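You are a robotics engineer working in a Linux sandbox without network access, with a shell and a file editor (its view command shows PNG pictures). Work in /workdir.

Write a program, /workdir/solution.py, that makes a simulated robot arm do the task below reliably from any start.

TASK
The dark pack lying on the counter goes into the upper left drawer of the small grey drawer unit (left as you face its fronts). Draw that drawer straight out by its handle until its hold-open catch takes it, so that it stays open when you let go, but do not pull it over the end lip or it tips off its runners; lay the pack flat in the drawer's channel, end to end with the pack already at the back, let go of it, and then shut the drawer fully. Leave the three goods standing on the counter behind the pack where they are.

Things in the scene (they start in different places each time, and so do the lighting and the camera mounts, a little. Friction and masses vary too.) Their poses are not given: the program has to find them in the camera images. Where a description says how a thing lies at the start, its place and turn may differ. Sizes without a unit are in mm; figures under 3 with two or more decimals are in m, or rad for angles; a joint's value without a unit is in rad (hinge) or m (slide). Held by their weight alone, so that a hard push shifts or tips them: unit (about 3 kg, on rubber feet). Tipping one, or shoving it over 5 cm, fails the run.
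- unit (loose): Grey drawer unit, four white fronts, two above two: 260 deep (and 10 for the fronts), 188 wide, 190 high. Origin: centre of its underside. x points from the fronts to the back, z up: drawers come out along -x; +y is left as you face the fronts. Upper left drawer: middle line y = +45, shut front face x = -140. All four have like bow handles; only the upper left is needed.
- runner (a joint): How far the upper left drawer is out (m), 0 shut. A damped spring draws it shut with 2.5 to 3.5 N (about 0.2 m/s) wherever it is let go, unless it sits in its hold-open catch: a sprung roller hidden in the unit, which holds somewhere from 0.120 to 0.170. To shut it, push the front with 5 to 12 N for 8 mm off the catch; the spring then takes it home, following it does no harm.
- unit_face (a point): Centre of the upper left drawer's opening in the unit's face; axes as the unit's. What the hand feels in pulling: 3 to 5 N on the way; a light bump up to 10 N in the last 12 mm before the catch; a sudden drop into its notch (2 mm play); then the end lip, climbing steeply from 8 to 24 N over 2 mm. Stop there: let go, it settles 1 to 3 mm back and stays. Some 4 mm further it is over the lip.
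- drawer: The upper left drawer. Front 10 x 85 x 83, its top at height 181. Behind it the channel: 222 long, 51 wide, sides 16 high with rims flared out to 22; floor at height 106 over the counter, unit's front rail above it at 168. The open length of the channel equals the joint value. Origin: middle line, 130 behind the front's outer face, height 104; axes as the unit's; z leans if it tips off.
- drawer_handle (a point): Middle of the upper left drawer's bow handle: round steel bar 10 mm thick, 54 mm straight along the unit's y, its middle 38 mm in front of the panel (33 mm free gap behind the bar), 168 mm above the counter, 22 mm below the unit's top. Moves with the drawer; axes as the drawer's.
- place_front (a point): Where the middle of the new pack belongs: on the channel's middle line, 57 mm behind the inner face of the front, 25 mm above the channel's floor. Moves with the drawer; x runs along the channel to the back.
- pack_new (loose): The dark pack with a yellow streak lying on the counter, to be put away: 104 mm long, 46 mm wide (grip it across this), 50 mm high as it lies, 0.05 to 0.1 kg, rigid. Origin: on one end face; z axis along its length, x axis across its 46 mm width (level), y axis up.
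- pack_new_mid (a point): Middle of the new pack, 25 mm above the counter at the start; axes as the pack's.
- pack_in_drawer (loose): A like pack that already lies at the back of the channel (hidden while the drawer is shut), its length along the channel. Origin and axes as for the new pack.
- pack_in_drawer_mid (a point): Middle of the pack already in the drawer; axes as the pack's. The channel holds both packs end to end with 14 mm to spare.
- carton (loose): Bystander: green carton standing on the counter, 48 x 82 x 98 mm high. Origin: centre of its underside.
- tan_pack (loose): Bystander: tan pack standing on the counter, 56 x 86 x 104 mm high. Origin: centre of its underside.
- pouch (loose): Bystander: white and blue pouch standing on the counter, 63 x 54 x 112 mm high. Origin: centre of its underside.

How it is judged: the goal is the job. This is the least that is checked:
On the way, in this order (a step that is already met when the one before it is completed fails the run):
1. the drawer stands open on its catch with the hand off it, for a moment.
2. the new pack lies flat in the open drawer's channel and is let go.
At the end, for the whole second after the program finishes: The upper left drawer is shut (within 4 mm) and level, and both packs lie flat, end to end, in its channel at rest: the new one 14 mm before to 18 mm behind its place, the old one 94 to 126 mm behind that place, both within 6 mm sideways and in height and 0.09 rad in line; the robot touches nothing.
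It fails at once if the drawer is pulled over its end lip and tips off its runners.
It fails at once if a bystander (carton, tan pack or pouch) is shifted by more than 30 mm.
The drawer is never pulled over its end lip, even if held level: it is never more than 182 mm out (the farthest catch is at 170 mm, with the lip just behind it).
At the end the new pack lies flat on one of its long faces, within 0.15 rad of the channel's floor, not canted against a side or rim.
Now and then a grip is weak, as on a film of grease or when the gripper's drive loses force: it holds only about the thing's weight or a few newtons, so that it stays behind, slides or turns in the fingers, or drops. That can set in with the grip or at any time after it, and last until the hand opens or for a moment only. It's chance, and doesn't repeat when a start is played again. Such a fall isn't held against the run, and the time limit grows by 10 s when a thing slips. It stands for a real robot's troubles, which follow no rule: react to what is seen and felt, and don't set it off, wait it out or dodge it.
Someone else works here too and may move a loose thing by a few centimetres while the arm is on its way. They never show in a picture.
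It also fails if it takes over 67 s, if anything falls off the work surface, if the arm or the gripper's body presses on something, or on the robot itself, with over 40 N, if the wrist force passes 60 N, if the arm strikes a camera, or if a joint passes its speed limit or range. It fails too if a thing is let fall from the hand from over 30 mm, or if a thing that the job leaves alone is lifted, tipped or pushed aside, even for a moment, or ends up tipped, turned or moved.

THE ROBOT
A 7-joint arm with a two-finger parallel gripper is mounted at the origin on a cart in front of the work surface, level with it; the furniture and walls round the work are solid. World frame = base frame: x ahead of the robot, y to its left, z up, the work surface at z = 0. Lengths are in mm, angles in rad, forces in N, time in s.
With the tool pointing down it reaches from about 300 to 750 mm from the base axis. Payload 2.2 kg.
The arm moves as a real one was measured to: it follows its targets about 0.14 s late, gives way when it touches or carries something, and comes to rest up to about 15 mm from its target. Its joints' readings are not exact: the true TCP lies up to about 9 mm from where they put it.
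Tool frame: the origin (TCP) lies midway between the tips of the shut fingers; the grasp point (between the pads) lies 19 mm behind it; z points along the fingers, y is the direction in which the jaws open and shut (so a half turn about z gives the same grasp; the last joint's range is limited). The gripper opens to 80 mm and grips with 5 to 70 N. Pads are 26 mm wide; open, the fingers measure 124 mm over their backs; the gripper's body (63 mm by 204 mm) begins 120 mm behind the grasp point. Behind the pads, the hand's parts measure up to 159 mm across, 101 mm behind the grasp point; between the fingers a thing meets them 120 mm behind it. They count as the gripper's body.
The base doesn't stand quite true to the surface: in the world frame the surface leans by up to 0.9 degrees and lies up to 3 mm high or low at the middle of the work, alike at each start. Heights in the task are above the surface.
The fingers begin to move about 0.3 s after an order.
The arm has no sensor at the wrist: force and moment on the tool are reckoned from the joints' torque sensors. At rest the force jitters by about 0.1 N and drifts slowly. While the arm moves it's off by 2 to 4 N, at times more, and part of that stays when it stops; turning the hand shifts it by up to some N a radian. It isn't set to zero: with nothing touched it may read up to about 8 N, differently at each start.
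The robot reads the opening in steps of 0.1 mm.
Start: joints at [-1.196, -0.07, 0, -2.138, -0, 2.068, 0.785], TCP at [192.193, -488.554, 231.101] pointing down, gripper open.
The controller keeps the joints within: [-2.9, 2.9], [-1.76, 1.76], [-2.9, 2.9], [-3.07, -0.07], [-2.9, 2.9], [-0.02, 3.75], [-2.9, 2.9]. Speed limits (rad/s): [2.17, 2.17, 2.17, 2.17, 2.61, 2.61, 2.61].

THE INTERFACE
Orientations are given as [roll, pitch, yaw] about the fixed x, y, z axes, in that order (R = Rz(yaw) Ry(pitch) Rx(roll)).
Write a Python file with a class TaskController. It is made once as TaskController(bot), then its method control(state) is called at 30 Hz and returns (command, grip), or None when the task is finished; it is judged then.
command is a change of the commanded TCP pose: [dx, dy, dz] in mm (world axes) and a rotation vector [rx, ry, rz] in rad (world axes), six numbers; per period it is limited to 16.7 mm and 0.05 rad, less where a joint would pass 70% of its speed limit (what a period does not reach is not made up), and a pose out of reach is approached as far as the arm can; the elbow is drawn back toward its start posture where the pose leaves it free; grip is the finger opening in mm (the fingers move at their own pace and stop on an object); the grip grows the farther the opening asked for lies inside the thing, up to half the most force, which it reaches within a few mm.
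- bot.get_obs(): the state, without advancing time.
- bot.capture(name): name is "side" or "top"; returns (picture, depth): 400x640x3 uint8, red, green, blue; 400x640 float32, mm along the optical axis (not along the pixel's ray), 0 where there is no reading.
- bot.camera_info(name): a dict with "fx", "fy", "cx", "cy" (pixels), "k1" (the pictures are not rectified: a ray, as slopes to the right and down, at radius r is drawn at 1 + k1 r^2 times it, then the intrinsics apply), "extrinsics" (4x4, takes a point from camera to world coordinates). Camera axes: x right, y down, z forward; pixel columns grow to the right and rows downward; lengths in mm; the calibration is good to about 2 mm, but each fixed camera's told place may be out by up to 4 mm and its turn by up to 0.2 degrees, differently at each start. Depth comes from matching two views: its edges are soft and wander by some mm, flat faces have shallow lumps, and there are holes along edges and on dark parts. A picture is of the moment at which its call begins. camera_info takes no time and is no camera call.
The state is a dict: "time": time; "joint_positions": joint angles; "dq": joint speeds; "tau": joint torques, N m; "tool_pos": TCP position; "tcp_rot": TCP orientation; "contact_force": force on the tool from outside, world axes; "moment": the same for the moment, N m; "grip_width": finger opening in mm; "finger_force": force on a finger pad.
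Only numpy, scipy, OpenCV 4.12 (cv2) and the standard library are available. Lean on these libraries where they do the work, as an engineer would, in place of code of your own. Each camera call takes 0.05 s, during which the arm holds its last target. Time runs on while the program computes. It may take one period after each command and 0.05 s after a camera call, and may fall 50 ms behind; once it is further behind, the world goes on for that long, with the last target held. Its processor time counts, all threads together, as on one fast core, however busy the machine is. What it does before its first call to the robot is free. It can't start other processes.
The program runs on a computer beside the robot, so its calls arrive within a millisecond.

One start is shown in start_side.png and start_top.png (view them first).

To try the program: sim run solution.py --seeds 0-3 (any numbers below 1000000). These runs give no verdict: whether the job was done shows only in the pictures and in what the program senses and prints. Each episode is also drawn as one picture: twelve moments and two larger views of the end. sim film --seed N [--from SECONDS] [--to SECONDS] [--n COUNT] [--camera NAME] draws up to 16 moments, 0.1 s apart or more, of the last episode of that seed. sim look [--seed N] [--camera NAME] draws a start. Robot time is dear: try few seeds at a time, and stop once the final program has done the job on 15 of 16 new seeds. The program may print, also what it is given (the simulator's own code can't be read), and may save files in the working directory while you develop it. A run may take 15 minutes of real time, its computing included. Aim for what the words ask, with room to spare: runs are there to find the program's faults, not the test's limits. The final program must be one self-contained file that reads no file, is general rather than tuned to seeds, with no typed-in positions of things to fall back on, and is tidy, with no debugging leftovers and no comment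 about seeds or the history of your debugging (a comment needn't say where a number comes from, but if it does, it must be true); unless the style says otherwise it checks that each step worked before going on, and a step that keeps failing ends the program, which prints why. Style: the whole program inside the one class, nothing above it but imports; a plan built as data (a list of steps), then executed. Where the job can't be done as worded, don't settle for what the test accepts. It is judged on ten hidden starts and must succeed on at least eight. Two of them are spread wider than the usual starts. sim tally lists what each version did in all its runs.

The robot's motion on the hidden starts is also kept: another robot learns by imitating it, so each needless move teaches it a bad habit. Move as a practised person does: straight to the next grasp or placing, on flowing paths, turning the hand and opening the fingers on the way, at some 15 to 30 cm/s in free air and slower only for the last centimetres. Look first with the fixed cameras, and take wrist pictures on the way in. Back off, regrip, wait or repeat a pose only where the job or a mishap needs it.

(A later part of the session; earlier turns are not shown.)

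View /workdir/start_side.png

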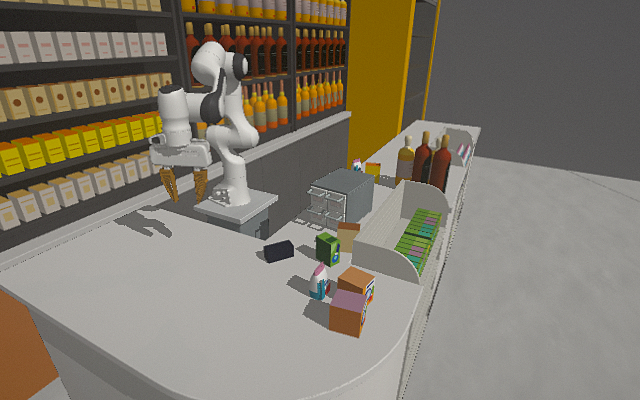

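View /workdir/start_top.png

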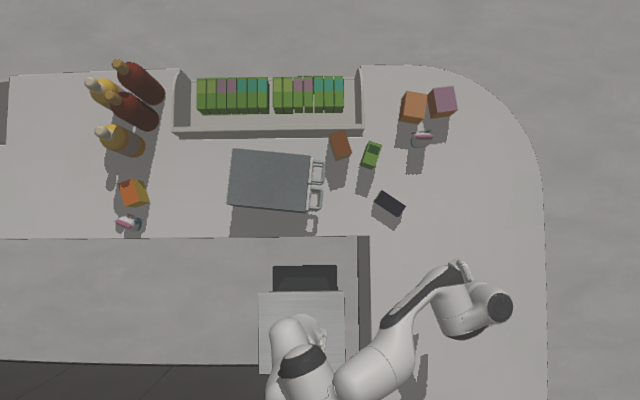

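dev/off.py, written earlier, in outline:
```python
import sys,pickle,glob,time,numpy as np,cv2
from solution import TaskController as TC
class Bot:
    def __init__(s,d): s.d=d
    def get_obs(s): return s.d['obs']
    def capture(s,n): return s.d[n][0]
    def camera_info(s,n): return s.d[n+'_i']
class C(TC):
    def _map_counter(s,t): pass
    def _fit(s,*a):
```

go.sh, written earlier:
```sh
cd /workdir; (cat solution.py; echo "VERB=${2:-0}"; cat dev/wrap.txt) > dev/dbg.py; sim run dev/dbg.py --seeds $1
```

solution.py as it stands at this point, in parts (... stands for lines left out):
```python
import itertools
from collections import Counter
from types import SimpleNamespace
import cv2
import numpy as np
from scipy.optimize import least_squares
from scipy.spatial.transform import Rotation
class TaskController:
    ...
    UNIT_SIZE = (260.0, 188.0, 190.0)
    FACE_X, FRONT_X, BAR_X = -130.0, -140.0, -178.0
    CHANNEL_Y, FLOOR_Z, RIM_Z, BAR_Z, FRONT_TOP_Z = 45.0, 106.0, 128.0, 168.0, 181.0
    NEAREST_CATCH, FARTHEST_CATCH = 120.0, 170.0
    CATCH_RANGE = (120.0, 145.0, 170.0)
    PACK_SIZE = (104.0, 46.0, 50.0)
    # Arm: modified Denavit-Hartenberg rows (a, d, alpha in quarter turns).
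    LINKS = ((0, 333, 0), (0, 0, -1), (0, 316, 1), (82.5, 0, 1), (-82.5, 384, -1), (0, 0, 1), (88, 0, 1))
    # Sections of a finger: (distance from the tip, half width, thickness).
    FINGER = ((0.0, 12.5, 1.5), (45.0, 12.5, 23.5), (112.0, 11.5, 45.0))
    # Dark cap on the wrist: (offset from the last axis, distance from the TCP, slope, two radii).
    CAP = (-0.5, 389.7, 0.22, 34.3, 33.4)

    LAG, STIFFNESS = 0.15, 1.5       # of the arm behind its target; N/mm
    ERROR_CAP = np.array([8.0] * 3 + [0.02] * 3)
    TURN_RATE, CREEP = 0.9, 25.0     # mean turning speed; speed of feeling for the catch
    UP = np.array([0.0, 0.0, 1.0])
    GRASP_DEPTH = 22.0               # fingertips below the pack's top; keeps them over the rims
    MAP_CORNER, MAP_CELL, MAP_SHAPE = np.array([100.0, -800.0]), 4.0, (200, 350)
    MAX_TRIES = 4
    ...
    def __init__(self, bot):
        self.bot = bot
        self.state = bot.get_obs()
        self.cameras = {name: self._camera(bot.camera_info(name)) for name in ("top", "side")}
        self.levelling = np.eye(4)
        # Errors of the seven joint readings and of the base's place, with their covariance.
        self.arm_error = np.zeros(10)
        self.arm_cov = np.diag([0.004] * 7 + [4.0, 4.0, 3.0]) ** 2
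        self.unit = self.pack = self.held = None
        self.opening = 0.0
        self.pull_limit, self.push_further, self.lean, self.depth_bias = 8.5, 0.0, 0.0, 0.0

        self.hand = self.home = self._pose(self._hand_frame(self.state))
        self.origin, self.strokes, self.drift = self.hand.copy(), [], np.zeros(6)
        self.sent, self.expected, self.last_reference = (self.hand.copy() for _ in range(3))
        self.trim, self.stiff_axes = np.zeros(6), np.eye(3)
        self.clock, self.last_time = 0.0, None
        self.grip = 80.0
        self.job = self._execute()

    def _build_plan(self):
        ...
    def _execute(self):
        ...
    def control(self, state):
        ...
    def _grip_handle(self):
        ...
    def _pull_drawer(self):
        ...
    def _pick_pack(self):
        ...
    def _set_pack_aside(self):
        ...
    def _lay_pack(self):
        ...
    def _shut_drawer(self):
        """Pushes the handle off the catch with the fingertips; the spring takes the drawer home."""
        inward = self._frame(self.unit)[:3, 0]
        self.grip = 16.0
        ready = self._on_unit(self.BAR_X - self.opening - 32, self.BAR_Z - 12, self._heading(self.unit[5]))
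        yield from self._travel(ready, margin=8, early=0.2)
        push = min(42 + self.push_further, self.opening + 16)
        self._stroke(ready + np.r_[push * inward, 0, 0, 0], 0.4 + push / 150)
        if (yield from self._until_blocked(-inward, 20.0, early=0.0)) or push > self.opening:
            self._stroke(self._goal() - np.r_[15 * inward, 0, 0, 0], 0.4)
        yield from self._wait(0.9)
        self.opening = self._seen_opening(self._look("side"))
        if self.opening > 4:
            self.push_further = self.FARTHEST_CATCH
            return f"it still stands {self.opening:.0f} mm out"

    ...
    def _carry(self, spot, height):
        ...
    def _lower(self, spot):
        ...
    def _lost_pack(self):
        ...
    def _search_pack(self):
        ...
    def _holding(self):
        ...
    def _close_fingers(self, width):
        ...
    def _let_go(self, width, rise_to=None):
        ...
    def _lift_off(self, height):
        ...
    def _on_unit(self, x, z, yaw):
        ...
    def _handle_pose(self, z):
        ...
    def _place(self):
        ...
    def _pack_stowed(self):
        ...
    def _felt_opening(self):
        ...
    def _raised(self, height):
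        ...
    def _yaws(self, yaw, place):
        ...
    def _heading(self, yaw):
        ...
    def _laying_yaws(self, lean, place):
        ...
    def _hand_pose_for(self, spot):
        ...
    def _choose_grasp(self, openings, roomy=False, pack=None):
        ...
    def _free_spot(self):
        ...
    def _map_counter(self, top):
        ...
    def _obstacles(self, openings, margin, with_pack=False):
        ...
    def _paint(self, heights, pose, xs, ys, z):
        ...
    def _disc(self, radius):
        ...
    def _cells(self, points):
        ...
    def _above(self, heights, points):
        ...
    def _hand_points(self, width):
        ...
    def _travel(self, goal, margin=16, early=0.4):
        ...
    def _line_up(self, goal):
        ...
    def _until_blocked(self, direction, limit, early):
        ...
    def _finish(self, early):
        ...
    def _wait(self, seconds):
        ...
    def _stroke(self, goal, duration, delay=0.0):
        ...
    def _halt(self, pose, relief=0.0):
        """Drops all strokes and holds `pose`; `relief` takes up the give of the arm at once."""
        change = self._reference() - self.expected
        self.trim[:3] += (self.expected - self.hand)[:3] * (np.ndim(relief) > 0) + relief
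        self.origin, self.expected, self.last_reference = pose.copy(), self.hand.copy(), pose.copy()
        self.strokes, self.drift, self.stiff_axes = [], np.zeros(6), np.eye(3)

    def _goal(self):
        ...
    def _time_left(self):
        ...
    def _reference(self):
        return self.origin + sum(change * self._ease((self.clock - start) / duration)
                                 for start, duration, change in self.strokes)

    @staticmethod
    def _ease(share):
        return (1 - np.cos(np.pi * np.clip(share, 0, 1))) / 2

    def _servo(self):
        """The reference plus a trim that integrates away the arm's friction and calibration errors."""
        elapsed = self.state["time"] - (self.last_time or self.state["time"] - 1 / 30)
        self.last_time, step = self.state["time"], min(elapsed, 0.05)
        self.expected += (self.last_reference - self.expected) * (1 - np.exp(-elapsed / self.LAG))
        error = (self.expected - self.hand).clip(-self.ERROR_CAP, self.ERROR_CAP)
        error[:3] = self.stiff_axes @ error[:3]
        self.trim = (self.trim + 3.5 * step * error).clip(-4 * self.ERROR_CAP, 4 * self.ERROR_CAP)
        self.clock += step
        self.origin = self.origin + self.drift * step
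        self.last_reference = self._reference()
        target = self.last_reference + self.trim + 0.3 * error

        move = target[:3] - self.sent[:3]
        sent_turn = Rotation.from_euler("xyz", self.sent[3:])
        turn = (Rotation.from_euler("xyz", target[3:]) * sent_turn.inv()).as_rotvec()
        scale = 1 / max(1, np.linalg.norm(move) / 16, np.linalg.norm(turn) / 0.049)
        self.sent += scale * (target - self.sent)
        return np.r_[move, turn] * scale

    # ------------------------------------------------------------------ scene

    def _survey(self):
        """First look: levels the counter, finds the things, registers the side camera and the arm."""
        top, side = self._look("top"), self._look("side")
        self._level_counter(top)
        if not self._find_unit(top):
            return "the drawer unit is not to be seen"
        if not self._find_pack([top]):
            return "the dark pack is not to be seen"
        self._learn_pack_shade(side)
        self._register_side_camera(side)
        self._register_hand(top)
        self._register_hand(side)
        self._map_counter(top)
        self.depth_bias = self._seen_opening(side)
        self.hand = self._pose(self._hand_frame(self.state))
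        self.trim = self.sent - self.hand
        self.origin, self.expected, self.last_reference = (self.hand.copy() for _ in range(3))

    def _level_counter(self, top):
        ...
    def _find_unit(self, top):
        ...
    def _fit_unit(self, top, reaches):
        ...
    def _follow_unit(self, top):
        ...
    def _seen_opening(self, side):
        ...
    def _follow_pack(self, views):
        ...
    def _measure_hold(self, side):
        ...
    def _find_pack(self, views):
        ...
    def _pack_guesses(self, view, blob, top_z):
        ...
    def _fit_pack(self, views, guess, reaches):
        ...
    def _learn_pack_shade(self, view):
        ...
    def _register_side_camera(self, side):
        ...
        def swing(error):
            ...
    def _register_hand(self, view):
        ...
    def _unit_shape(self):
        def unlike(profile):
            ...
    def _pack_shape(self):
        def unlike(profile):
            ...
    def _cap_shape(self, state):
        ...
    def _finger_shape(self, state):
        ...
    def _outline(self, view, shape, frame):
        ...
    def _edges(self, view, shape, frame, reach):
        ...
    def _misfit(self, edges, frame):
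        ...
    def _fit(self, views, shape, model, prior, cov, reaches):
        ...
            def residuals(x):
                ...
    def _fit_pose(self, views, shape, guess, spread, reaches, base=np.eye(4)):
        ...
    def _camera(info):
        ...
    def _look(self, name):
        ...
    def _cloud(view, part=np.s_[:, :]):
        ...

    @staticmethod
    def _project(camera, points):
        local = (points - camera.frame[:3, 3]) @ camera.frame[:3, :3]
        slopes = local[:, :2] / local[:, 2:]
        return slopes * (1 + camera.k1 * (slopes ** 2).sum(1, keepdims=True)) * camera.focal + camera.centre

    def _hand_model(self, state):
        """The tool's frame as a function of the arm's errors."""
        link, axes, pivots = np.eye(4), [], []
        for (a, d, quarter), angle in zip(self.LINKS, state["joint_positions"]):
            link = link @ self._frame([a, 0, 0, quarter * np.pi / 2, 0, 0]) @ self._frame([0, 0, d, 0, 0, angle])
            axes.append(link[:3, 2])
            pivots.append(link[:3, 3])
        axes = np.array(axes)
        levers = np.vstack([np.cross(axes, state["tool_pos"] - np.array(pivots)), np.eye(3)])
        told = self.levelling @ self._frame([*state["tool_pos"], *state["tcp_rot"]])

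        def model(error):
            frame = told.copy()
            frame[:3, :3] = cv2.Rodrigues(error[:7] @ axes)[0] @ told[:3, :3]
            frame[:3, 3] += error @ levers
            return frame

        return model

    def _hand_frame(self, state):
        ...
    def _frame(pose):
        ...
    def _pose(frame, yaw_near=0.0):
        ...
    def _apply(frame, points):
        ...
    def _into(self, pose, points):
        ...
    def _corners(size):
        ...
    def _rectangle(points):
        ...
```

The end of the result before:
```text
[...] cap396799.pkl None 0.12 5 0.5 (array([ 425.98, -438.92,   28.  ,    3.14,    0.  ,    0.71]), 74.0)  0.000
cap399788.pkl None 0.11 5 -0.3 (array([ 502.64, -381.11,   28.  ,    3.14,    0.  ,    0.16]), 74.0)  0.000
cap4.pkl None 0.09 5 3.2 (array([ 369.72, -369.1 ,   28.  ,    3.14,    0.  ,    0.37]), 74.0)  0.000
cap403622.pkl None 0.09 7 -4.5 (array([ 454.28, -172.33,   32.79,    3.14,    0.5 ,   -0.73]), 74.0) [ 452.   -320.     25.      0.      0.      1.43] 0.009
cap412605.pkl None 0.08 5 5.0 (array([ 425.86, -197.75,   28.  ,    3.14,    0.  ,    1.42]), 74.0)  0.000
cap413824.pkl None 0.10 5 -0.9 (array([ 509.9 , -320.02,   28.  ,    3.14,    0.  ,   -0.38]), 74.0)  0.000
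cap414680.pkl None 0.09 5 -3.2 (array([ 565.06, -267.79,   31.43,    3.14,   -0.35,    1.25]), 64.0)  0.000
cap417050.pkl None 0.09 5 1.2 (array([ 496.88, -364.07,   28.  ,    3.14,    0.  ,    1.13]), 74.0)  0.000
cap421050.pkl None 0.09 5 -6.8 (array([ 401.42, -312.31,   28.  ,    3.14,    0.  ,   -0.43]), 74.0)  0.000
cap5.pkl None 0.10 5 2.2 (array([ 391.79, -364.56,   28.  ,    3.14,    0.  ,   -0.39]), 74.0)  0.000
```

```bash
cd /workdir; sed -i 's/if self.opening > 4:/if self.opening > 10:/' solution.py; bash dev/go.sh 0-1 1; cat > dev/pl.py <<'E'
import sys,pickle,numpy as np
np.set_printoptions(precision=1,suppress=True,linewidth=200)
d=pickle.load(open('/workdir/dev/run_%s.pkl'%sys.argv[1],'rb'));L=d['L'];u=d['unit'];a,b,k=map(float,sys.argv[2:5])
c,s=np.cos(u[5]),np.sin(u[5]);R=np.array([[c,-s,0],[s,c,0],[0,0,1]])
for r in L[(L[:,0]>=a)&(L[:,0]<=b)][::int(k)]:
    print('%.2f'%r[0],(r[1:4]-u[:3])@R,'err',(r[1:4]-r[7:10])@R,(r[4:7]-r[10:13])*1000,'cmd',(r[13:16]-r[1:4])@R,'F',r[19:22]@R,r[22:25])
E
```

```text
seed 0: ran (12.87 s, 0.17 s of it while the program computed)
  peaks (forces smoothed over 0.04 s; joint_speed as a share of its limit): {'wrist_N': 5.11, 'joint_speed': 0.23}
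  printed:
    0.06 hand top 1.0 [ 5.28  3.24 -1.64]
    0.06 hand side 0.97 [ 0.51  0.84 -2.3 ]
    0.06 seen 1.9 had 0.0
    0.06 plan 5 413050 [547.96 158.89   1.37] [ 460.72 -358.48   25.      0.      0.      0.25]
    0.06 >> grip the handle
    2.47 hand top 0.97 [-0.08 -0.45 -0.32]
    2.55 hand side 0.58 [-0.48 -0.06 -0.19]
    Trying again to grip the handle: the bar is not between the fingers.
    5.00 plan 5 413050 [547.96 158.89   1.37] [ 460.72 -358.48   25.      0.      0.      0.25]
    5.00 >> grip the handle
    5.00 hand top 1.0 [ 0.14 -0.18 -0.  ]
    5.08 hand side 0.56 [-0.31 -0.07 -0.1 ]
    Trying again to grip the handle: the bar is not between the fingers.
    7.17 plan 5 413050 [547.96 158.89   1.37] [ 460.72 -358.48   25.      0.      0.      0.25]
    7.17 >> grip the handle
    7.17 hand top 1.0 [ 0.02 -0.   -0.  ]
    7.25 hand side 0.56 [-0.11 -0.03 -0.  ]
    Trying again to grip the handle: the bar is not between the fingers.
    9.37 plan 5 413050 [547.96 158.89   1.37] [ 460.72 -358.48   25.      0.      0.      0.25]
    9.37 >> grip the handle
    9.37 hand top 1.0 [ 0.06 -0.1   0.02]
    9.45 hand side 0.56 [-0.1  -0.03 -0.03]
    Stopped: could not grip the handle: the bar is not between the fingers.
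seed 1: ran (13.26 s, 0.16 s of it while the program computed)
  peaks (forces smoothed over 0.04 s; joint_speed as a share of its limit): {'wrist_N': 4.53, 'joint_speed': 0.27}
  printed:
    0.06 hand top 1.0 [ 1.8   7.06 -2.44]
    0.06 hand side 0.93 [-0.05 -0.52  1.79]
    0.06 seen 4.0 had 0.0
    0.06 plan 5 415268 [577.89 251.56   1.73] [ 448.86 -354.98   25.      0.      0.      1.91]
    0.06 >> grip the handle
    2.92 hand top 0.97 [-1.88 -1.07 -1.36]
    3.01 hand side 0.48 [-0.99 -0.21 -0.06]
    Trying again to grip the handle: the bar is not between the fingers.
    5.46 plan 5 415268 [577.89 251.56   1.73] [ 448.86 -354.98   25.      0.      0.      1.91]
    5.46 >> grip the handle
    5.46 hand top 1.0 [-0.12 -0.22 -0.05]
    5.54 hand side 0.4 [-0.03 -0.02  0.35]
    Trying again to grip the handle: the bar is not between the fingers.
    7.62 plan 5 415268 [577.89 251.56   1.73] [ 448.86 -354.98   25.      0.      0.      1.91]
    7.62 >> grip the handle
    7.62 hand top 0.97 [-0.08 -0.07 -0.1 ]
    7.71 hand side 0.41 [0.06 0.01 0.53]
    Trying again to grip the handle: the bar is not between the fingers.
    9.79 plan 5 415268 [577.89 251.56   1.73] [ 448.86 -354.98   25.      0.      0.      1.91]
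    9.79 >> grip the handle
    9.79 hand top 1.0 [-0.07 -0.03 -0.18]
    9.88 hand side 0.46 [0.06 0.01 0.6 ]
    Stopped: could not grip the handle: the bar is not between the fingers.
seed 0 drawn, picture: /workdir/pics/film_26_0.png
seed 1 drawn, picture: /workdir/pics/film_26_1.png
2 run
```

```bash
cd /workdir; python3 dev/pl.py 413050 0 5 3
```

```text
0.06 [-700.4  218.4  229.4] err [0. 0. 0.] [0. 0. 0.] cmd [-4.3  2.6  1.9] F [ 1.3 -1.4 -1.6] [80.5  0.  26. ]
0.37 [-700.4  218.4  229.4] err [-0.8  0.3  0. ] [ 0.   0.  -1.6] cmd [0.2 1.1 1.7] F [ 0.9 -1.2 -1.5] [80.5  0.  26. ]
0.47 [-699.8  217.9  229.1] err [-3.1  0.8 -0.1] [-0.   0.7 -5.7] cmd [ 8.7 -1.4  1.6] F [ 0.   0.4 -3. ] [80.5  0.  26. ]
0.57 [-696.4  215.6  227.4] err [-5.6  0.5 -1.5] [-0.3  4.3 -9.7] cmd [19.  -3.   3.5] F [ 0.8 -0.2 -2.8] [80.5  0.  26. ]
0.67 [-688.3  211.2  224.8] err [-6.8 -0.9 -3.6] [ -0.7  10.6 -11.3] cmd [28.3 -2.9  7. ] F [-0.3  0.2 -2.4] [74.3  0.  26. ]
0.77 [-675.1  205.5  223.3] err [-6.  -2.5 -4.5] [-1.8 15.4 -9.9] cmd [35.1 -2.   9.4] F [ 1.1  1.  -1.2] [64.7  0.  26. ]
0.87 [-658.   199.4  223.8] err [-4.6 -3.4 -3.2] [-4.  14.5 -6.3] cmd [40.3 -1.5  8.8] F [-0.3  0.2 -2.2] [54.8  0.  26. ]
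0.97 [-637.5  193.5  225.5] err [-2.9 -2.9 -0.6] [-6.8 10.5 -2.7] cmd [44.3 -2.5  5.7] F [ 1.2  0.4 -3.1] [44.8  0.  26. ]
1.07 [-613.5  187.2  226.7] err [-0.7 -2.1  1.8] [-5.8  5.9 -0.9] cmd [46.3 -4.2  2. ] F [-0.3  0.6 -1.7] [34.8  0.  26. ]
1.17 [-587.4  180.2  226.6] err [ 1.3 -1.1  2.9] [-3.7  2.4 -0. ] cmd [47.3 -6.3 -0.5] F [ 1.   2.2 -1.5] [27.4  0.  26. ]
1.27 [-559.7  172.3  224.9] err [ 2.6 -0.2  2.5] [-2.1  0.5  0.3] cmd [48.  -8.4 -1.2] F [ 0.4  2.2 -1.2] [26.2  0.  26. ]
1.37 [-530.8  163.4  222.4] err [3.3 0.3 1.5] [-1.2 -0.1  0.4] cmd [48.6 -9.9 -0.6] F [ 1.5  2.9 -3.5] [26.1  0.  26. ]
1.47 [-501.   153.8  220. ] err [3.6 0.4 0.5] [-0.7 -0.3  1.2] cmd [ 48.9 -10.8   0.3] F [ 0.5  3.2 -2.1] [26.  0. 26.]
1.57 [-470.5  143.7  218. ] err [3.5 0.4 0.1] [-0.1 -0.7  3.9] cmd [ 48.8 -11.4   0.8] F [ 0.4  4.6 -3. ] [26.  0. 26.]
1.67 [-439.7  133.6  216.6] err [3.3 0.6 0.2] [ 0.5 -1.9  8.5] cmd [ 48.3 -11.9   0.5] F [ 1.5  5.4 -2.8] [26.  0. 26.]
1.77 [-409.1  123.6  215.4] err [2.8 1.  0.6] [ 0.9 -3.5 14.7] cmd [ 47.4 -12.6  -0.2] F [-0.1  3.9 -3.4] [26.  0. 26.]
1.87 [-379.   114.   214.2] err [2.2 1.5 1. ] [ 0.5 -5.2 17.1] cmd [ 46.1 -13.4  -0.9] F [ 1.   5.8 -3.8] [26.  0. 26.]
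1.97 [-349.8  105.1  213.4] err [1.6 2.6 1.6] [-2.  -8.  13.9] cmd [ 44.4 -14.9  -2.1] F [ 0.3  4.4 -2.5] [26.  0. 26.]
2.07 [-321.9   98.1  212.7] err [0.9 5.  2.4] [ -6.3 -13.    9.8] cmd [ 42.3 -18.6  -3.7] F [-1.9  6.2 -3.9] [26.  0. 26.]
2.17 [-296.    92.3  211.5] err [-0.   8.1  2.5] [-11.3 -17.7   6.7] cmd [ 40.1 -24.   -4.6] F [-0.5  5.9 -2.6] [26.  0. 26.]
2.27 [-272.    85.5  210.2] err [-0.7  9.6  2.5] [-13.3 -18.9   4.7] cmd [ 37.1 -27.   -5.3] F [-1.6  8.  -2.2] [26.  0. 26.]
2.37 [-249.5   77.   209.2] err [-0.5  8.5  2.6] [ -8.5 -16.3   2.8] cmd [ 32.5 -27.2  -6. ] F [-2.9  6.6 -3.7] [26.  0. 26.]
2.47 [-228.8   67.8  207.7] err [0.6 5.7 2.1] [  1.4 -10.9   0.6] cmd [ 26.  -24.4  -5.9] F [-1.7  6.2 -2.3] [26.  0. 26.]
2.67 [-201.6   54.4  202.6] err [ 2.1  0.8 -1.7] [20.9  5.1 -6.2] cmd [ 11.  -14.9  -0.2] F [-1.6  7.  -2.7] [26.  0. 26.]
2.77 [-195.3   50.1  201.2] err [-1.3 -0.2 -2.6] [17.3  7.5 -5.2] cmd [ 11.8 -12.4   2. ] F [-2.5  6.7 -2.8] [26.  0. 26.]
2.87 [-187.5   47.   201.2] err [-0.8 -0.9 -2.2] [11.8  6.7 -2.2] cmd [ 6.7 -9.6  2.6] F [-3.8  6.9 -2.5] [26.  0. 26.]
2.97 [-180.3   45.5  202. ] err [ 2.2 -1.  -1.2] [6.8 4.6 1.3] cmd [-1.9 -7.8  1.7] F [-1.4  6.2 -2.2] [26.  0. 26.]
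3.07 [-176.7   45.3  202.7] err [ 3.6 -0.4  0.5] [2.8 2.5 2.7] cmd [-7.1 -7.5 -5. ] F [-1.2  4.1 -3.4] [26.  0. 26.]
3.17 [-177.    44.5  202.6] err [ 2.2 -0.9  4.8] [0.8 0.1 1.7] cmd [ -7.3  -6.3 -18.1] F [-2.4  5.2 -3. ] [26.  0. 26.]
3.27 [-178.7   42.   198.5] err [-0.1 -3.2  8.8] [ 1.  -4.2 -0.5] cmd [ -5.1  -2.3 -30.7] F [-2.5  7.   0.5] [26.  0. 26.]
3.37 [-180.2   40.7  186.9] err [-1.8 -4.4  7.6] [ 1.4 -5.6 -2.3] cmd [ -2.7   0.8 -33.7] F [-4.7  6.9 -1.4] [26.  0. 26.]
3.47 [-180.2   41.7  170.3] err [-2.  -3.3  1.5] [ 1.6 -1.3 -2.5] cmd [ -1.9   0.8 -24.2] F [-1.   8.7 -0.7] [26.  0.  8.]
3.57 [-179.    43.9  154.9] err [-0.9 -1.1 -6. ] [ 2.3  6.  -1.5] cmd [-3.  -1.3 -6.9] F [-3.3  7.4 -2.8] [26.  0.  8.]
3.67 [-177.6   45.4  146.7] err [ 0.5  0.4 -9.9] [ 3.3 12.1 -0.3] cmd [-4.8 -3.3  4.7] F [-2.5  7.3 -3.2] [26.  0.  8.]
3.77 [-176.9   45.1  146.1] err [ 1.1  0.  -8.2] [ 3.5 11.3  0.3] cmd [-6.  -2.9  8.1] F [-2.7  7.1 -2.4] [24.8  0.   8. ]
3.87 [-176.7   44.3  146.6] err [ 1.3 -0.7 -6.6] [3.6 8.6 0.7] cmd [-6.8 -1.8  9.7] F [-3.4  7.3 -2.3] [16.8  0.1  8. ]
3.97 [-179.9   43.4  147.5] err [-1.9 -1.6 -5.2] [-1.6  6.   0.2] cmd [-2.3 -0.2 10.4] F [-4.   9.  -3.6] [9.4 0.8 8. ]
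4.07 [-179.7   43.3  147.8] err [-1.6 -1.7 -4.5] [-0.6  5.4 -0. ] cmd [-2.   0.5 11.5] F [-3.9  9.7 -2.7] [8.3 4.5 8. ]
4.17 [-179.6   43.3  148.4] err [-1.6 -1.7 -3.7] [-0.7  4.6  0.1] cmd [-1.5  1.1 12. ] F [-3.7  8.4 -5.6] [ 8.1  4.8 26. ]
4.27 [-179.6   43.4  148.5] err [-1.6 -1.6 -3.6] [-0.1  4.7 -0.2] cmd [-1.   1.6 13.2] F [-3.9  7.2 -6. ] [ 8.1  4.8 26. ]
4.37 [-179.5   43.5  148.6] err [-1.5 -1.5 -3.5] [-0.1  4.5 -0.3] cmd [-0.5  2.1 14.3] F [-4.4  7.4 -7.3] [ 8.1  4.9 26. ]
4.47 [-179.1   43.4  149. ] err [-1.1 -1.6 -3. ] [ 0.1  3.6 -0.5] cmd [-0.6  2.6 14.9] F [-3.1  5.9 -3.1] [11.5  0.3 26. ]
4.57 [-176.7   42.7  152.1] err [ 1.3 -2.3 -0.5] [ 0.4 -3.   0.8] cmd [-3.8  4.3 17. ] F [-2.8  6.6 -3. ] [20.6  0.  26. ]
4.67 [-174.5   42.5  156.7] err [ 3.5 -2.5 -0.7] [-0.  -9.5  2.5] cmd [-7.6  5.4 26.6] F [-1.9  7.7 -4.3] [25.4  0.  26. ]
4.77 [-175.1   45.1  163.9] err [ 2.9  0.1 -3.5] [-2.4 -6.6  2.5] cmd [-8.   2.3 37.9] F [-2.6  7.2 -4.4] [26.  0. 26.]
4.87 [-177.3   46.7  177.4] err [ 0.7  1.7 -2.8] [-5.  -2.7 -1.3] cmd [-5.7 -0.1 37.4] F [-3.7  7.9 -4.1] [26.  0. 26.]
4.97 [-179.1   45.8  194.7] err [-1.1  0.8  3.9] [-6.2 -5.4 -5.5] cmd [-3.2  0.6 20.4] F [-3.5  7.8 -2.2] [26.  0. 26.]
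```

```bash
cd /workdir/dev; cat > idn.py <<'E'
import numpy as np,pickle,glob
from scipy.spatial.transform import Rotation as Rot
from scipy.optimize import least_squares
np.set_printoptions(precision=3,suppress=True,linewidth=200)
def fkj(q):
    T=np.eye(4);ax=[];pv=[]
    for (a,d,al),t in zip([(0,333,0),(0,0,-1),(0,316,1),(82.5,0,1),(-82.5,384,-1),(0,0,1),(88,0,1)],q):
        A=np.eye(4);A[:3,:3]=Rot.from_euler('XZ',[al*np.pi/2,t]).as_matrix();A[:3,3]=np.array([a,0,0])+A[:3,2]*d;T=T@A;ax.append(T[:3,2]);pv.append(T[:3,3])
    p=T[:3,3]+312.3*T[:3,2];ax=np.array(ax)
    return p,T[:3,:3]@Rot.from_euler('z',-np.pi/4).as_matrix(),np.vstack([np.cross(ax,p-np.array(pv)).T,ax.T])
def prep(t,cmd,q):
    F=[fkj(x) for x in q];return dict(t=t,cmd=cmd,q=q,p=np.array([f[0] for f in F]),R=Rot.from_matrix([f[1] for f in F]),J=np.array([f[2] for f in F]))
D=[]
L=pickle.load(open('e1_0.pkl','rb'))[0];n=len(L)
cmd=np.c_[L[:,1:4],np.full(n,np.pi),np.zeros(n),L[:,4]];D.append(prep(L[:-1,0],cmd[1:],L[:-1,15:22]))
for f in glob.glob('run_*.pkl'):
    L=pickle.load(open(f,'rb'))['L'];L=L[(L[:,0]<3.8)];L[0,0]=L[1,0]-.033;d=prep(L[:,0],L[:,13:19].copy(),L[:,-7:])
    d['cmd']+=np.r_[d['p'][0],np.pi,0,-1.196]-d['cmd'][0];D.append(d)
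if __name__=='__main__':
  for delay in (0,.033,.05,.066,.1):
   for v0 in(.01,.03):
    A=[];b=[]
    for d in D:
        t=d['t'];c=np.array([np.interp(t-delay,t,x) for x in d['cmd'].T]).T
        e=np.c_[c[:,:3]-d['p'],(Rot.from_euler('xyz',c[:,3:])*d['R'].inv()).as_rotvec()]
        v=np.gradient(d['q'],t,axis=0);a=np.gradient(v,t,axis=0);W=np.array([1,1,1,300,300,100])
        s=np.zeros_like(v)
        for i in range(1,len(t)):
            dq=d['q'][i]-d['q'][i-1];s[i]=s[i-1]+(np.sign(dq)-s[i-1])*(1-np.exp(-abs(dq)/(v0*.03)))
        X=np.concatenate([d['J']*z[:,None] for z in (v,s,a,np.tanh(v/.02))],2)*W[:,None]
        A.append(X.reshape(-1,28));b.append((e*W).ravel())
    A=np.vstack(A);b=np.concatenate(b);x=np.linalg.lstsq(A,b,rcond=None)[0]
    print(delay,v0,(A@x-b).reshape(-1,6).std(0));print(x.reshape(4,7)*[[1],[1000],[1],[1000]])
  d=D[0]
  for i in range(0,len(d['t']),20): print(round(d['t'][i],1),d['q'][i])
E
python3 idn.py
```

```text
0 0.01 [3.026 2.644 3.045 2.139 2.479 0.953]
[[ 0.146  0.217  0.12   0.207  0.121  0.248  0.186]
 [ 6.854  7.674 -1.326  8.558 12.552  6.918 13.226]
 [ 0.008  0.021  0.014  0.017  0.003  0.015  0.004]
 [-0.874 -1.568  8.133 -1.685  2.682 -3.243  1.682]]
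0 0.03 [2.875 2.71  3.066 2.219 2.422 0.973]
[[ 0.145  0.216  0.125  0.204  0.112  0.248  0.186]
 [ 4.908  8.959 -0.744  7.927 10.552  6.287 10.301]
 [ 0.008  0.021  0.014  0.017  0.003  0.015  0.004]
 [ 1.185 -2.427  7.048  0.06   5.747 -2.872  5.566]]
0.033 0.01 [2.822 2.382 2.798 2.01  2.413 0.922]
[[ 0.115  0.191  0.09   0.179  0.099  0.214  0.154]
 [ 7.084  8.304 -0.978  8.869 13.289  7.106 13.787]
 [ 0.005  0.016  0.01   0.013  0.002  0.011 -0.002]
 [-1.367 -2.899  7.502 -2.394  1.158 -2.885  0.932]]
0.033 0.03 [2.649 2.442 2.818 2.093 2.354 0.939]
[[ 0.114  0.189  0.094  0.175  0.09   0.215  0.153]
 [ 5.1    9.566 -0.404  8.218 11.112  6.499 10.773]
 [ 0.005  0.017  0.009  0.013  0.003  0.012 -0.002]
 [ 0.725 -3.683  6.449 -0.598  4.48  -2.557  4.949]]
0.05 0.01 [2.737 2.281 2.707 1.952 2.387 0.912]
[[ 0.099  0.177  0.074  0.163  0.088  0.197  0.137]
 [ 7.184  8.63  -0.824  9.031 13.63   7.208 14.045]
 [ 0.004  0.014  0.008  0.011  0.001  0.009 -0.004]
 [-1.556 -3.55   7.213 -2.757  0.425 -2.773  0.616]]
0.05 0.03 [2.554 2.337 2.727 2.037 2.326 0.928]
[[ 0.098  0.175  0.078  0.159  0.078  0.198  0.136]
 [ 5.184  9.873 -0.254  8.366 11.375  6.61  10.99 ]
 [ 0.004  0.015  0.007  0.011  0.002  0.01  -0.004]
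 [ 0.547 -4.291  6.173 -0.93   3.86  -2.461  4.691]]
0.066 0.01 [2.664 2.195 2.633 1.903 2.366 0.905]
[[ 0.084  0.163  0.06   0.149  0.077  0.181  0.121]
 [ 7.277  8.937 -0.68   9.183 13.95   7.305 14.286]
 [ 0.002  0.012  0.006  0.009  0.001  0.008 -0.006]
 [-1.731 -4.163  6.942 -3.098 -0.265 -2.669  0.32 ]]
0.066 0.03 [2.471 2.247 2.653 1.989 2.303 0.92 ]
[[ 0.083  0.161  0.064  0.145  0.067  0.181  0.12 ]
 [ 5.263 10.163 -0.113  8.506 11.623  6.714 11.194]
 [ 0.002  0.013  0.006  0.009  0.002  0.008 -0.006]
 [ 0.382 -4.861  5.914 -1.243  3.276 -2.373  4.45 ]]
0.1 0.01 [2.541 2.059 2.525 1.816 2.332 0.897]
[[ 0.051  0.134  0.028  0.118  0.052  0.146  0.086]
 [ 7.45   9.596 -0.418  9.521 14.55   7.513 14.752]
 [ 0.     0.009  0.003  0.005  0.     0.005 -0.009]
 [-2.025 -5.394  6.425 -3.822 -1.586 -2.601 -0.219]]
0.1 0.03 [2.328 2.101 2.542 1.903 2.267 0.91 ]
[[ 0.05   0.132  0.032  0.114  0.042  0.147  0.086]
 [ 5.412 10.774  0.142  8.81  12.099  6.935 11.591]
 [ 0.     0.009  0.003  0.006  0.001  0.005 -0.009]
 [ 0.101 -5.994  5.423 -1.898  2.141 -2.33   4.01 ]]
0.0 [-1.196 -0.071 -0.    -2.138  0.     2.068  0.785]
0.9 [-1.174 -0.092  0.023 -2.172  0.     2.068  0.761]
1.5 [-0.949 -0.386  0.154 -2.425  0.055  2.027  0.612]
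2.2 [-0.593 -0.508  0.29  -2.489  0.136  1.989  0.539]
2.9 [-0.457 -0.506  0.279 -2.475  0.137  1.989  0.533]
3.5 [-0.391 -0.496  0.214 -2.475  0.119  1.989  0.533]
4.4 [-0.342 -0.489  0.16  -2.475  0.092  1.99   0.539]
5.1 [-0.33  -0.461  0.091 -2.475  0.052  2.015  0.533]
5.7 [-0.317 -0.452  0.066 -2.473  0.041  2.02   0.525]
6.4 [-0.305 -0.452  0.054 -2.473  0.036  2.02   0.525]
7.3 [-0.296 -0.451  0.043 -2.473  0.031  2.02   0.525]
7.9 [-0.295 -0.444  0.025 -2.468  0.021  2.022  0.522]
8.6 [-0.295 -0.429 -0.005 -2.455  0.009  2.024  0.497]
9.3 [-0.298 -0.411 -0.033 -2.439  0.     2.027  0.468]
9.9 [-0.318 -0.396 -0.04  -2.426 -0.002  2.028  0.443]
10.6 [-0.327 -0.391 -0.04  -2.422 -0.002  2.028  0.434]
11.3 [-0.33  -0.39  -0.04  -2.42  -0.002  2.029  0.431]
11.9 [-0.333 -0.381 -0.035 -2.412 -0.002  2.03   0.431]
12.6 [-0.336 -0.373 -0.03  -2.406 -0.002  2.03   0.431]
13.3 [-0.338 -0.366 -0.027 -2.399 -0.002  2.031  0.431]
13.9 [-0.339 -0.357 -0.023 -2.391 -0.002  2.031  0.431]
14.6 [-0.36  -0.346 -0.023 -2.389 -0.002  2.043  0.466]
15.3 [-0.527 -0.203 -0.03  -2.399 -0.002  2.197  1.035]
15.9 [-0.638 -0.034 -0.063 -2.371 -0.002  2.333  1.58 ]
16.6 [-0.646 -0.017 -0.063 -2.359 -0.002  2.338  1.627]
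17.5 [-0.653 -0.017 -0.057 -2.359 -0.002  2.338  1.627]
18.1 [-0.644 -0.08   0.016 -2.368 -0.002  2.276  1.714]
18.8 [-0.505 -0.356  0.148 -2.424  0.049  2.062  1.946]
19.5 [-0.432 -0.421  0.167 -2.424  0.063  2.003  2.033]
20.1 [-0.394 -0.421  0.131 -2.424  0.063  2.003  2.041]
21.0 [-0.355 -0.421  0.099 -2.424  0.055  2.003  2.036]
21.7 [-0.253 -0.421  0.006 -2.424  0.011  2.002  1.542]
22.3 [-0.11  -0.421 -0.124 -2.424 -0.048  2.002  0.617]
23.0 [-0.027 -0.421 -0.198 -2.424 -0.081  2.002 -0.144]
23.7 [-0.025 -0.421 -0.197 -2.424 -0.082  2.002 -0.331]
24.3 [-0.061 -0.421 -0.16  -2.424 -0.082  2.002 -0.341]
```

```bash
cd /workdir; python3 - <<'E'
s=open('solution.py').read()
def rep(a,b):
    global s
    assert s.count(a)==1,a
    s=s.replace(a,b)
a=s.index("    def _servo(self):");b=s.index("        move = target[:3]")
s=s[:a]+'''    def _servo(self):
        """Commands the reference, led for the joints' lag and friction and trimmed by feedback."""
        elapsed = self.state["time"] - (self.last_time or self.state["time"] - 1 / 30)
        self.last_time, step = self.state["time"], min(elapsed, 0.05)
        self.expected += (self.delayed - self.expected) * (1 - np.exp(-elapsed / self.LAG))
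        error = (self.expected - self.hand).clip(-self.ERROR_CAP, self.ERROR_CAP)
        error[:3] = self.stiff_axes @ error[:3]
        self.trim = (self.trim + self.KI * step * error).clip(-3 * self.ERROR_CAP, 3 * self.ERROR_CAP)
        self.clock += step
        self.origin = self.origin + self.drift * step
        self.delayed, self.reference = self.reference, self._reference()

        jacobian = self._jacobian(self.state)
        to_angles = np.eye(6)
        to_angles[3:, 3:] = Rotation.from_euler("z", -self.hand[5]).as_matrix()
        jacobian = to_angles @ jacobian
        travel = np.linalg.pinv(jacobian) @ (self.reference - self.delayed)
        self.sliding += (np.sign(travel) - self.sliding) * (1 - np.exp(-abs(travel) / self.PRE))
        lead = self.FF * self.JOINT_FRICTION * self.sliding + self.FV * self.EXTRA_LAG * travel / step
        target = self.reference + jacobian @ lead + self.trim + self.KP * error

'''+s[b:]
rep('''    def _hand_model(self, state):
        """The tool's frame as a function of the arm's errors."""
''','''    def _jacobian(self, state):
        """Motion and turn of the tool per radian of each joint."""
''')
rep('''        axes = np.array(axes)
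        levers = np.vstack([np.cross(axes, state["tool_pos"] - np.array(pivots)), np.eye(3)])
''','''        return np.hstack([np.cross(axes, state["tool_pos"] - np.array(pivots)), axes]).T

    def _hand_model(self, state):
        """The tool's frame as a function of the arm's errors."""
        jacobian = self._jacobian(state)
''')
rep("cv2.Rodrigues(error[:7] @ axes)[0]","cv2.Rodrigues(jacobian[3:] @ error[:7])[0]")
rep("+= error @ levers","+= jacobian[:3] @ error[:7] + error[7:]")
rep("self.sent, self.expected, self.last_reference = (self.hand.copy() for _ in range(3))","self.sent, self.reference, self.delayed, self.expected = (self.hand.copy() for _ in range(4))\n        self.sliding = np.zeros(7)")
rep("self.origin, self.expected, self.last_reference = (self.hand.copy() for _ in range(3))","self.origin, self.reference, self.delayed, self.expected = (self.hand.copy() for _ in range(4))")
rep("self.origin, self.expected, self.last_reference = pose.copy(), self.hand.copy(), pose.copy()","self.origin, self.reference, self.delayed = (pose.copy() for _ in range(3))\n        self.expected = self.hand.copy()")
rep("    LAG, STIFFNESS = 0.15, 1.5 ","""    KP, KI, FF, FV, PRE = 0.6, 3.0, 0.8, 1.0, 0.001
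    JOINT_FRICTION = np.array([5, 7, 4, 7, 12, 5, 14]) * 1e-3
    EXTRA_LAG = np.array([0, 0.07, 0, 0.06, 0, 0.09, 0.03])
    LAG, STIFFNESS = 0.12, 1.5 """)
open('solution.py','w').write(s)
E
cd dev; cat > simt.py <<'E'
from off import *
from idn import fkj,Rot
import itertools
from multiprocessing import Pool
tau=np.array([.083,.16,.07,.147,.07,.18,.12]);m=np.array([.002,.012,.006,.009,.002,.008,.002]);f=np.array([5.6,6.5,5.5,7,14.5,4.5,15])*1e-3
def run(par):
    q0=np.array([-1.196,-.07,0,-2.138,0,2.068,.785]);q=q0.copy();qc=q.copy();v=q*0;s=q*0;hist=[qc.copy()]*2
    d=pickle.load(open('cap3.pkl','rb'))
    def st(t):
        p,R,J=fkj(q);return dict(time=t,joint_positions=q.copy(),tool_pos=p,tcp_rot=Rot.from_matrix(R).as_euler('xyz'))
    d['obs']=st(0);c=TC(Bot(d));c.__dict__.update(par);out=[];E=[]
    def job():
        for g,T in(([490,-20,203,-.2],2.6),([490,-20,152,-.2],.6),([460,-160,152,-.2],1.5),([460,-160,200,-.2],.45),([460,-360,80,.25],1.3),([460,-360,28,.25],.6),([460,-360,200,.25],.9),([480,-60,226,1.4],1.6),([480,-60,134,1.4],1.1)):
            c._stroke(np.r_[g[:3],np.pi,0,g[3]],T);e=[]
            while c._time_left()>(-.4 if g[2]<160 else -.05):
                yield
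                e.append(c.hand-c.expected)
            e=np.array(e);E.append(e)
            if T<1.2 and g[2]<160: out.append([np.linalg.norm(e[8:,:2],axis=1).max(),-e[-12:,2].min(),abs(e[-1,2]),1e3*abs(e[8:,3:]).max()])
    c.job=job();t=0
    while True:
        r=c.control(st(t))
        if r is None: break
        p,R,J=fkj(qc);Ji=np.linalg.pinv(J);p1=p+r[0][:3];R1=Rot.from_rotvec(r[0][3:])*Rot.from_matrix(R)
        qc=qc+Ji@r[0]+(np.eye(7)-Ji@J)@(q0-qc)*.04
        p,R,J=fkj(qc);qc=qc+Ji@np.r_[p1-p,(R1*Rot.from_matrix(R).inv()).as_rotvec()]
        hist.append(qc.copy())
        for i in range(10):
            h=1/300;u=hist[-2] if i>=5 else hist[-3]
            v=(v*m/h+u-q-f*s)/(m/h+tau);q+=v*h;s+=(np.sign(v)-s)*(1-np.exp(-abs(v*h)/.0006))
        t+=1/30
    E=np.vstack(E)
    return np.mean(out,0),np.sqrt((E[:,:3]**2).sum(1).mean())
if __name__=='__main__':
    P=[dict(KP=.3,KI=3.5,FF=0,FV=0)]+[dict(KP=a,KI=b,FF=c,FV=e,LAG=l) for a,b,c,e,l in itertools.product((.5,1),(1.5,3),(.6,.9),(0.5,1),(.12,.15))]
    for p,r in zip(P,Pool(4).map(run,P)): print(p,r[0],r[1].round(2))
E
OMP_NUM_THREADS=1 python3 simt.py
```

```text
{'KP': 0.3, 'KI': 3.5, 'FF': 0, 'FV': 0} [ 3.559  6.301  4.01  13.1  ] 7.14
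{'KP': 0.5, 'KI': 1.5, 'FF': 0.6, 'FV': 0.5, 'LAG': 0.12} [3.647 3.777 1.258 8.173] 6.2
{'KP': 0.5, 'KI': 1.5, 'FF': 0.6, 'FV': 0.5, 'LAG': 0.15} [ 5.415  3.975  0.259 12.761] 7.84
{'KP': 0.5, 'KI': 1.5, 'FF': 0.6, 'FV': 1, 'LAG': 0.12} [3.694 3.619 0.23  8.214] 6.51
{'KP': 0.5, 'KI': 1.5, 'FF': 0.6, 'FV': 1, 'LAG': 0.15} [ 5.485  4.088  1.37  13.281] 8.4
{'KP': 0.5, 'KI': 1.5, 'FF': 0.9, 'FV': 0.5, 'LAG': 0.12} [4.42  4.439 1.784 7.93 ] 6.7
{'KP': 0.5, 'KI': 1.5, 'FF': 0.9, 'FV': 0.5, 'LAG': 0.15} [ 6.308  4.745  0.607 11.895] 8.43
{'KP': 0.5, 'KI': 1.5, 'FF': 0.9, 'FV': 1, 'LAG': 0.12} [4.37  4.364 0.56  8.199] 7.08
{'KP': 0.5, 'KI': 1.5, 'FF': 0.9, 'FV': 1, 'LAG': 0.15} [ 6.312  4.847  0.775 12.429] 9.05
{'KP': 0.5, 'KI': 3, 'FF': 0.6, 'FV': 0.5, 'LAG': 0.12} [3.731 4.797 1.842 8.209] 6.37
{'KP': 0.5, 'KI': 3, 'FF': 0.6, 'FV': 0.5, 'LAG': 0.15} [ 4.847  4.324  0.692 13.316] 7.24
{'KP': 0.5, 'KI': 3, 'FF': 0.6, 'FV': 1, 'LAG': 0.12} [3.778 3.902 0.624 9.105] 6.44
{'KP': 0.5, 'KI': 3, 'FF': 0.6, 'FV': 1, 'LAG': 0.15} [ 4.957  3.822  1.856 14.25 ] 7.6
{'KP': 0.5, 'KI': 3, 'FF': 0.9, 'FV': 0.5, 'LAG': 0.12} [4.413 5.055 1.983 7.977] 6.66
{'KP': 0.5, 'KI': 3, 'FF': 0.9, 'FV': 0.5, 'LAG': 0.15} [ 5.589  4.767  0.863 12.312] 7.62
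{'KP': 0.5, 'KI': 3, 'FF': 0.9, 'FV': 1, 'LAG': 0.12} [4.363 4.328 0.807 8.105] 6.82
{'KP': 0.5, 'KI': 3, 'FF': 0.9, 'FV': 1, 'LAG': 0.15} [ 5.609  4.233  1.626 13.312] 8.04
{'KP': 1, 'KI': 1.5, 'FF': 0.6, 'FV': 0.5, 'LAG': 0.12} [3.085 3.854 0.533 6.146] 5.94
{'KP': 1, 'KI': 1.5, 'FF': 0.6, 'FV': 0.5, 'LAG': 0.15} [4.27  4.03  0.597 9.271] 7.33
{'KP': 1, 'KI': 1.5, 'FF': 0.6, 'FV': 1, 'LAG': 0.12} [3.169 3.541 0.408 6.544] 6.27
{'KP': 1, 'KI': 1.5, 'FF': 0.6, 'FV': 1, 'LAG': 0.15} [4.355 3.75  1.277 9.816] 7.79
{'KP': 1, 'KI': 1.5, 'FF': 0.9, 'FV': 0.5, 'LAG': 0.12} [3.682 4.416 1.01  6.449] 6.37
{'KP': 1, 'KI': 1.5, 'FF': 0.9, 'FV': 0.5, 'LAG': 0.15} [5.051 4.621 0.316 8.929] 7.82
{'KP': 1, 'KI': 1.5, 'FF': 0.9, 'FV': 1, 'LAG': 0.12} [3.683 4.096 0.183 6.661] 6.73
{'KP': 1, 'KI': 1.5, 'FF': 0.9, 'FV': 1, 'LAG': 0.15} [5.05  4.325 0.788 9.583] 8.29
{'KP': 1, 'KI': 3, 'FF': 0.6, 'FV': 0.5, 'LAG': 0.12} [3.269 4.599 0.83  6.549] 6.04
{'KP': 1, 'KI': 3, 'FF': 0.6, 'FV': 0.5, 'LAG': 0.15} [ 4.115  4.292  0.608 10.34 ] 6.88
{'KP': 1, 'KI': 3, 'FF': 0.6, 'FV': 1, 'LAG': 0.12} [3.28  3.745 0.487 7.431] 6.21
{'KP': 1, 'KI': 3, 'FF': 0.6, 'FV': 1, 'LAG': 0.15} [ 4.17   3.503  1.496 10.883] 7.2
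{'KP': 1, 'KI': 3, 'FF': 0.9, 'FV': 0.5, 'LAG': 0.12} [3.841 4.901 1.046 6.468] 6.32
{'KP': 1, 'KI': 3, 'FF': 0.9, 'FV': 0.5, 'LAG': 0.15} [4.848 4.649 0.434 9.756] 7.21
{'KP': 1, 'KI': 3, 'FF': 0.9, 'FV': 1, 'LAG': 0.12} [3.83  4.043 0.275 6.76 ] 6.52
{'KP': 1, 'KI': 3, 'FF': 0.9, 'FV': 1, 'LAG': 0.15} [ 4.845  3.849  1.235 10.557] 7.55
```

```bash
cd /workdir/dev; sed -i 's/e.append(c.hand-c.expected)/e.append(c.hand-c.expected);zs.append(c.hand[2])/; s/,T);e=\[\]/,T);e=[];zs=[]/; s/-e\[-12:,2\].min()/g[2]-min(zs)/; s/itertools.product((.5,1).*\]$/itertools.product((1,1.5),(2,3.5),(.4,.7),(0.5,1),(.075,.1))]/' simt.py; OMP_NUM_THREADS=1 python3 simt.py
```

```text
{'KP': 0.3, 'KI': 3.5, 'FF': 0, 'FV': 0} [ 3.559  4.334  4.01  13.1  ] 7.14
{'KP': 1, 'KI': 2, 'FF': 0.4, 'FV': 0.5, 'LAG': 0.075} [ 3.586  3.519  2.501 10.263] 4.97
{'KP': 1, 'KI': 2, 'FF': 0.4, 'FV': 0.5, 'LAG': 0.1} [3.027 1.699 1.392 8.662] 5.24
{'KP': 1, 'KI': 2, 'FF': 0.4, 'FV': 1, 'LAG': 0.075} [3.786 2.3   1.633 9.401] 4.79
{'KP': 1, 'KI': 2, 'FF': 0.4, 'FV': 1, 'LAG': 0.1} [3.147 0.377 0.288 8.359] 5.31
{'KP': 1, 'KI': 2, 'FF': 0.7, 'FV': 0.5, 'LAG': 0.075} [2.651 3.915 2.9   8.439] 5.09
{'KP': 1, 'KI': 2, 'FF': 0.7, 'FV': 0.5, 'LAG': 0.1} [2.748 2.085 1.756 6.026] 5.49
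{'KP': 1, 'KI': 2, 'FF': 0.7, 'FV': 1, 'LAG': 0.075} [2.856 2.688 2.004 7.243] 4.99
{'KP': 1, 'KI': 2, 'FF': 0.7, 'FV': 1, 'LAG': 0.1} [2.759 0.796 0.67  5.691] 5.62
{'KP': 1, 'KI': 3.5, 'FF': 0.4, 'FV': 0.5, 'LAG': 0.075} [2.814 4.78  2.428 8.787] 5.65
{'KP': 1, 'KI': 3.5, 'FF': 0.4, 'FV': 0.5, 'LAG': 0.1} [2.851 2.623 1.827 8.214] 5.7
{'KP': 1, 'KI': 3.5, 'FF': 0.4, 'FV': 1, 'LAG': 0.075} [3.215 3.176 1.89  8.672] 5.43
{'KP': 1, 'KI': 3.5, 'FF': 0.4, 'FV': 1, 'LAG': 0.1} [3.062 0.856 0.538 8.501] 5.64
{'KP': 1, 'KI': 3.5, 'FF': 0.7, 'FV': 0.5, 'LAG': 0.075} [2.617 4.961 2.638 7.406] 5.75
{'KP': 1, 'KI': 3.5, 'FF': 0.7, 'FV': 0.5, 'LAG': 0.1} [2.973 2.772 1.985 5.975] 5.85
{'KP': 1, 'KI': 3.5, 'FF': 0.7, 'FV': 1, 'LAG': 0.075} [2.732 3.325 2.067 6.931] 5.56
{'KP': 1, 'KI': 3.5, 'FF': 0.7, 'FV': 1, 'LAG': 0.1} [2.955 1.048 0.712 6.102] 5.84
{'KP': 1.5, 'KI': 2, 'FF': 0.4, 'FV': 0.5, 'LAG': 0.075} [3.278 2.5   1.49  9.219] 4.7
{'KP': 1.5, 'KI': 2, 'FF': 0.4, 'FV': 0.5, 'LAG': 0.1} [2.692 0.691 0.542 7.803] 5.1
{'KP': 1.5, 'KI': 2, 'FF': 0.4, 'FV': 1, 'LAG': 0.075} [3.447 1.459 0.864 8.523] 4.67
{'KP': 1.5, 'KI': 2, 'FF': 0.4, 'FV': 1, 'LAG': 0.1} [ 2.896 -0.215  0.17   7.427] 5.26
{'KP': 1.5, 'KI': 2, 'FF': 0.7, 'FV': 0.5, 'LAG': 0.075} [2.466 2.873 1.859 7.649] 4.85
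{'KP': 1.5, 'KI': 2, 'FF': 0.7, 'FV': 0.5, 'LAG': 0.1} [2.536 1.056 0.905 5.479] 5.35
{'KP': 1.5, 'KI': 2, 'FF': 0.7, 'FV': 1, 'LAG': 0.075} [2.636 1.832 1.217 6.602] 4.89
{'KP': 1.5, 'KI': 2, 'FF': 0.7, 'FV': 1, 'LAG': 0.1} [2.554 0.154 0.199 5.379] 5.53
{'KP': 1.5, 'KI': 3.5, 'FF': 0.4, 'FV': 0.5, 'LAG': 0.075} [3.003 3.494 1.688 8.604] 5.31
{'KP': 1.5, 'KI': 3.5, 'FF': 0.4, 'FV': 0.5, 'LAG': 0.1} [2.779 1.294 0.832 7.574] 5.48
{'KP': 1.5, 'KI': 3.5, 'FF': 0.4, 'FV': 1, 'LAG': 0.075} [3.322 2.094 1.06  8.307] 5.23
{'KP': 1.5, 'KI': 3.5, 'FF': 0.4, 'FV': 1, 'LAG': 0.1} [ 2.934 -0.079  0.137  7.586] 5.53
{'KP': 1.5, 'KI': 3.5, 'FF': 0.7, 'FV': 0.5, 'LAG': 0.075} [2.511 3.684 1.918 7.491] 5.42
{'KP': 1.5, 'KI': 3.5, 'FF': 0.7, 'FV': 0.5, 'LAG': 0.1} [2.729 1.485 1.022 5.459] 5.64
{'KP': 1.5, 'KI': 3.5, 'FF': 0.7, 'FV': 1, 'LAG': 0.075} [2.619 2.26  1.254 6.654] 5.37
{'KP': 1.5, 'KI': 3.5, 'FF': 0.7, 'FV': 1, 'LAG': 0.1} [2.708 0.123 0.148 5.454] 5.71
```

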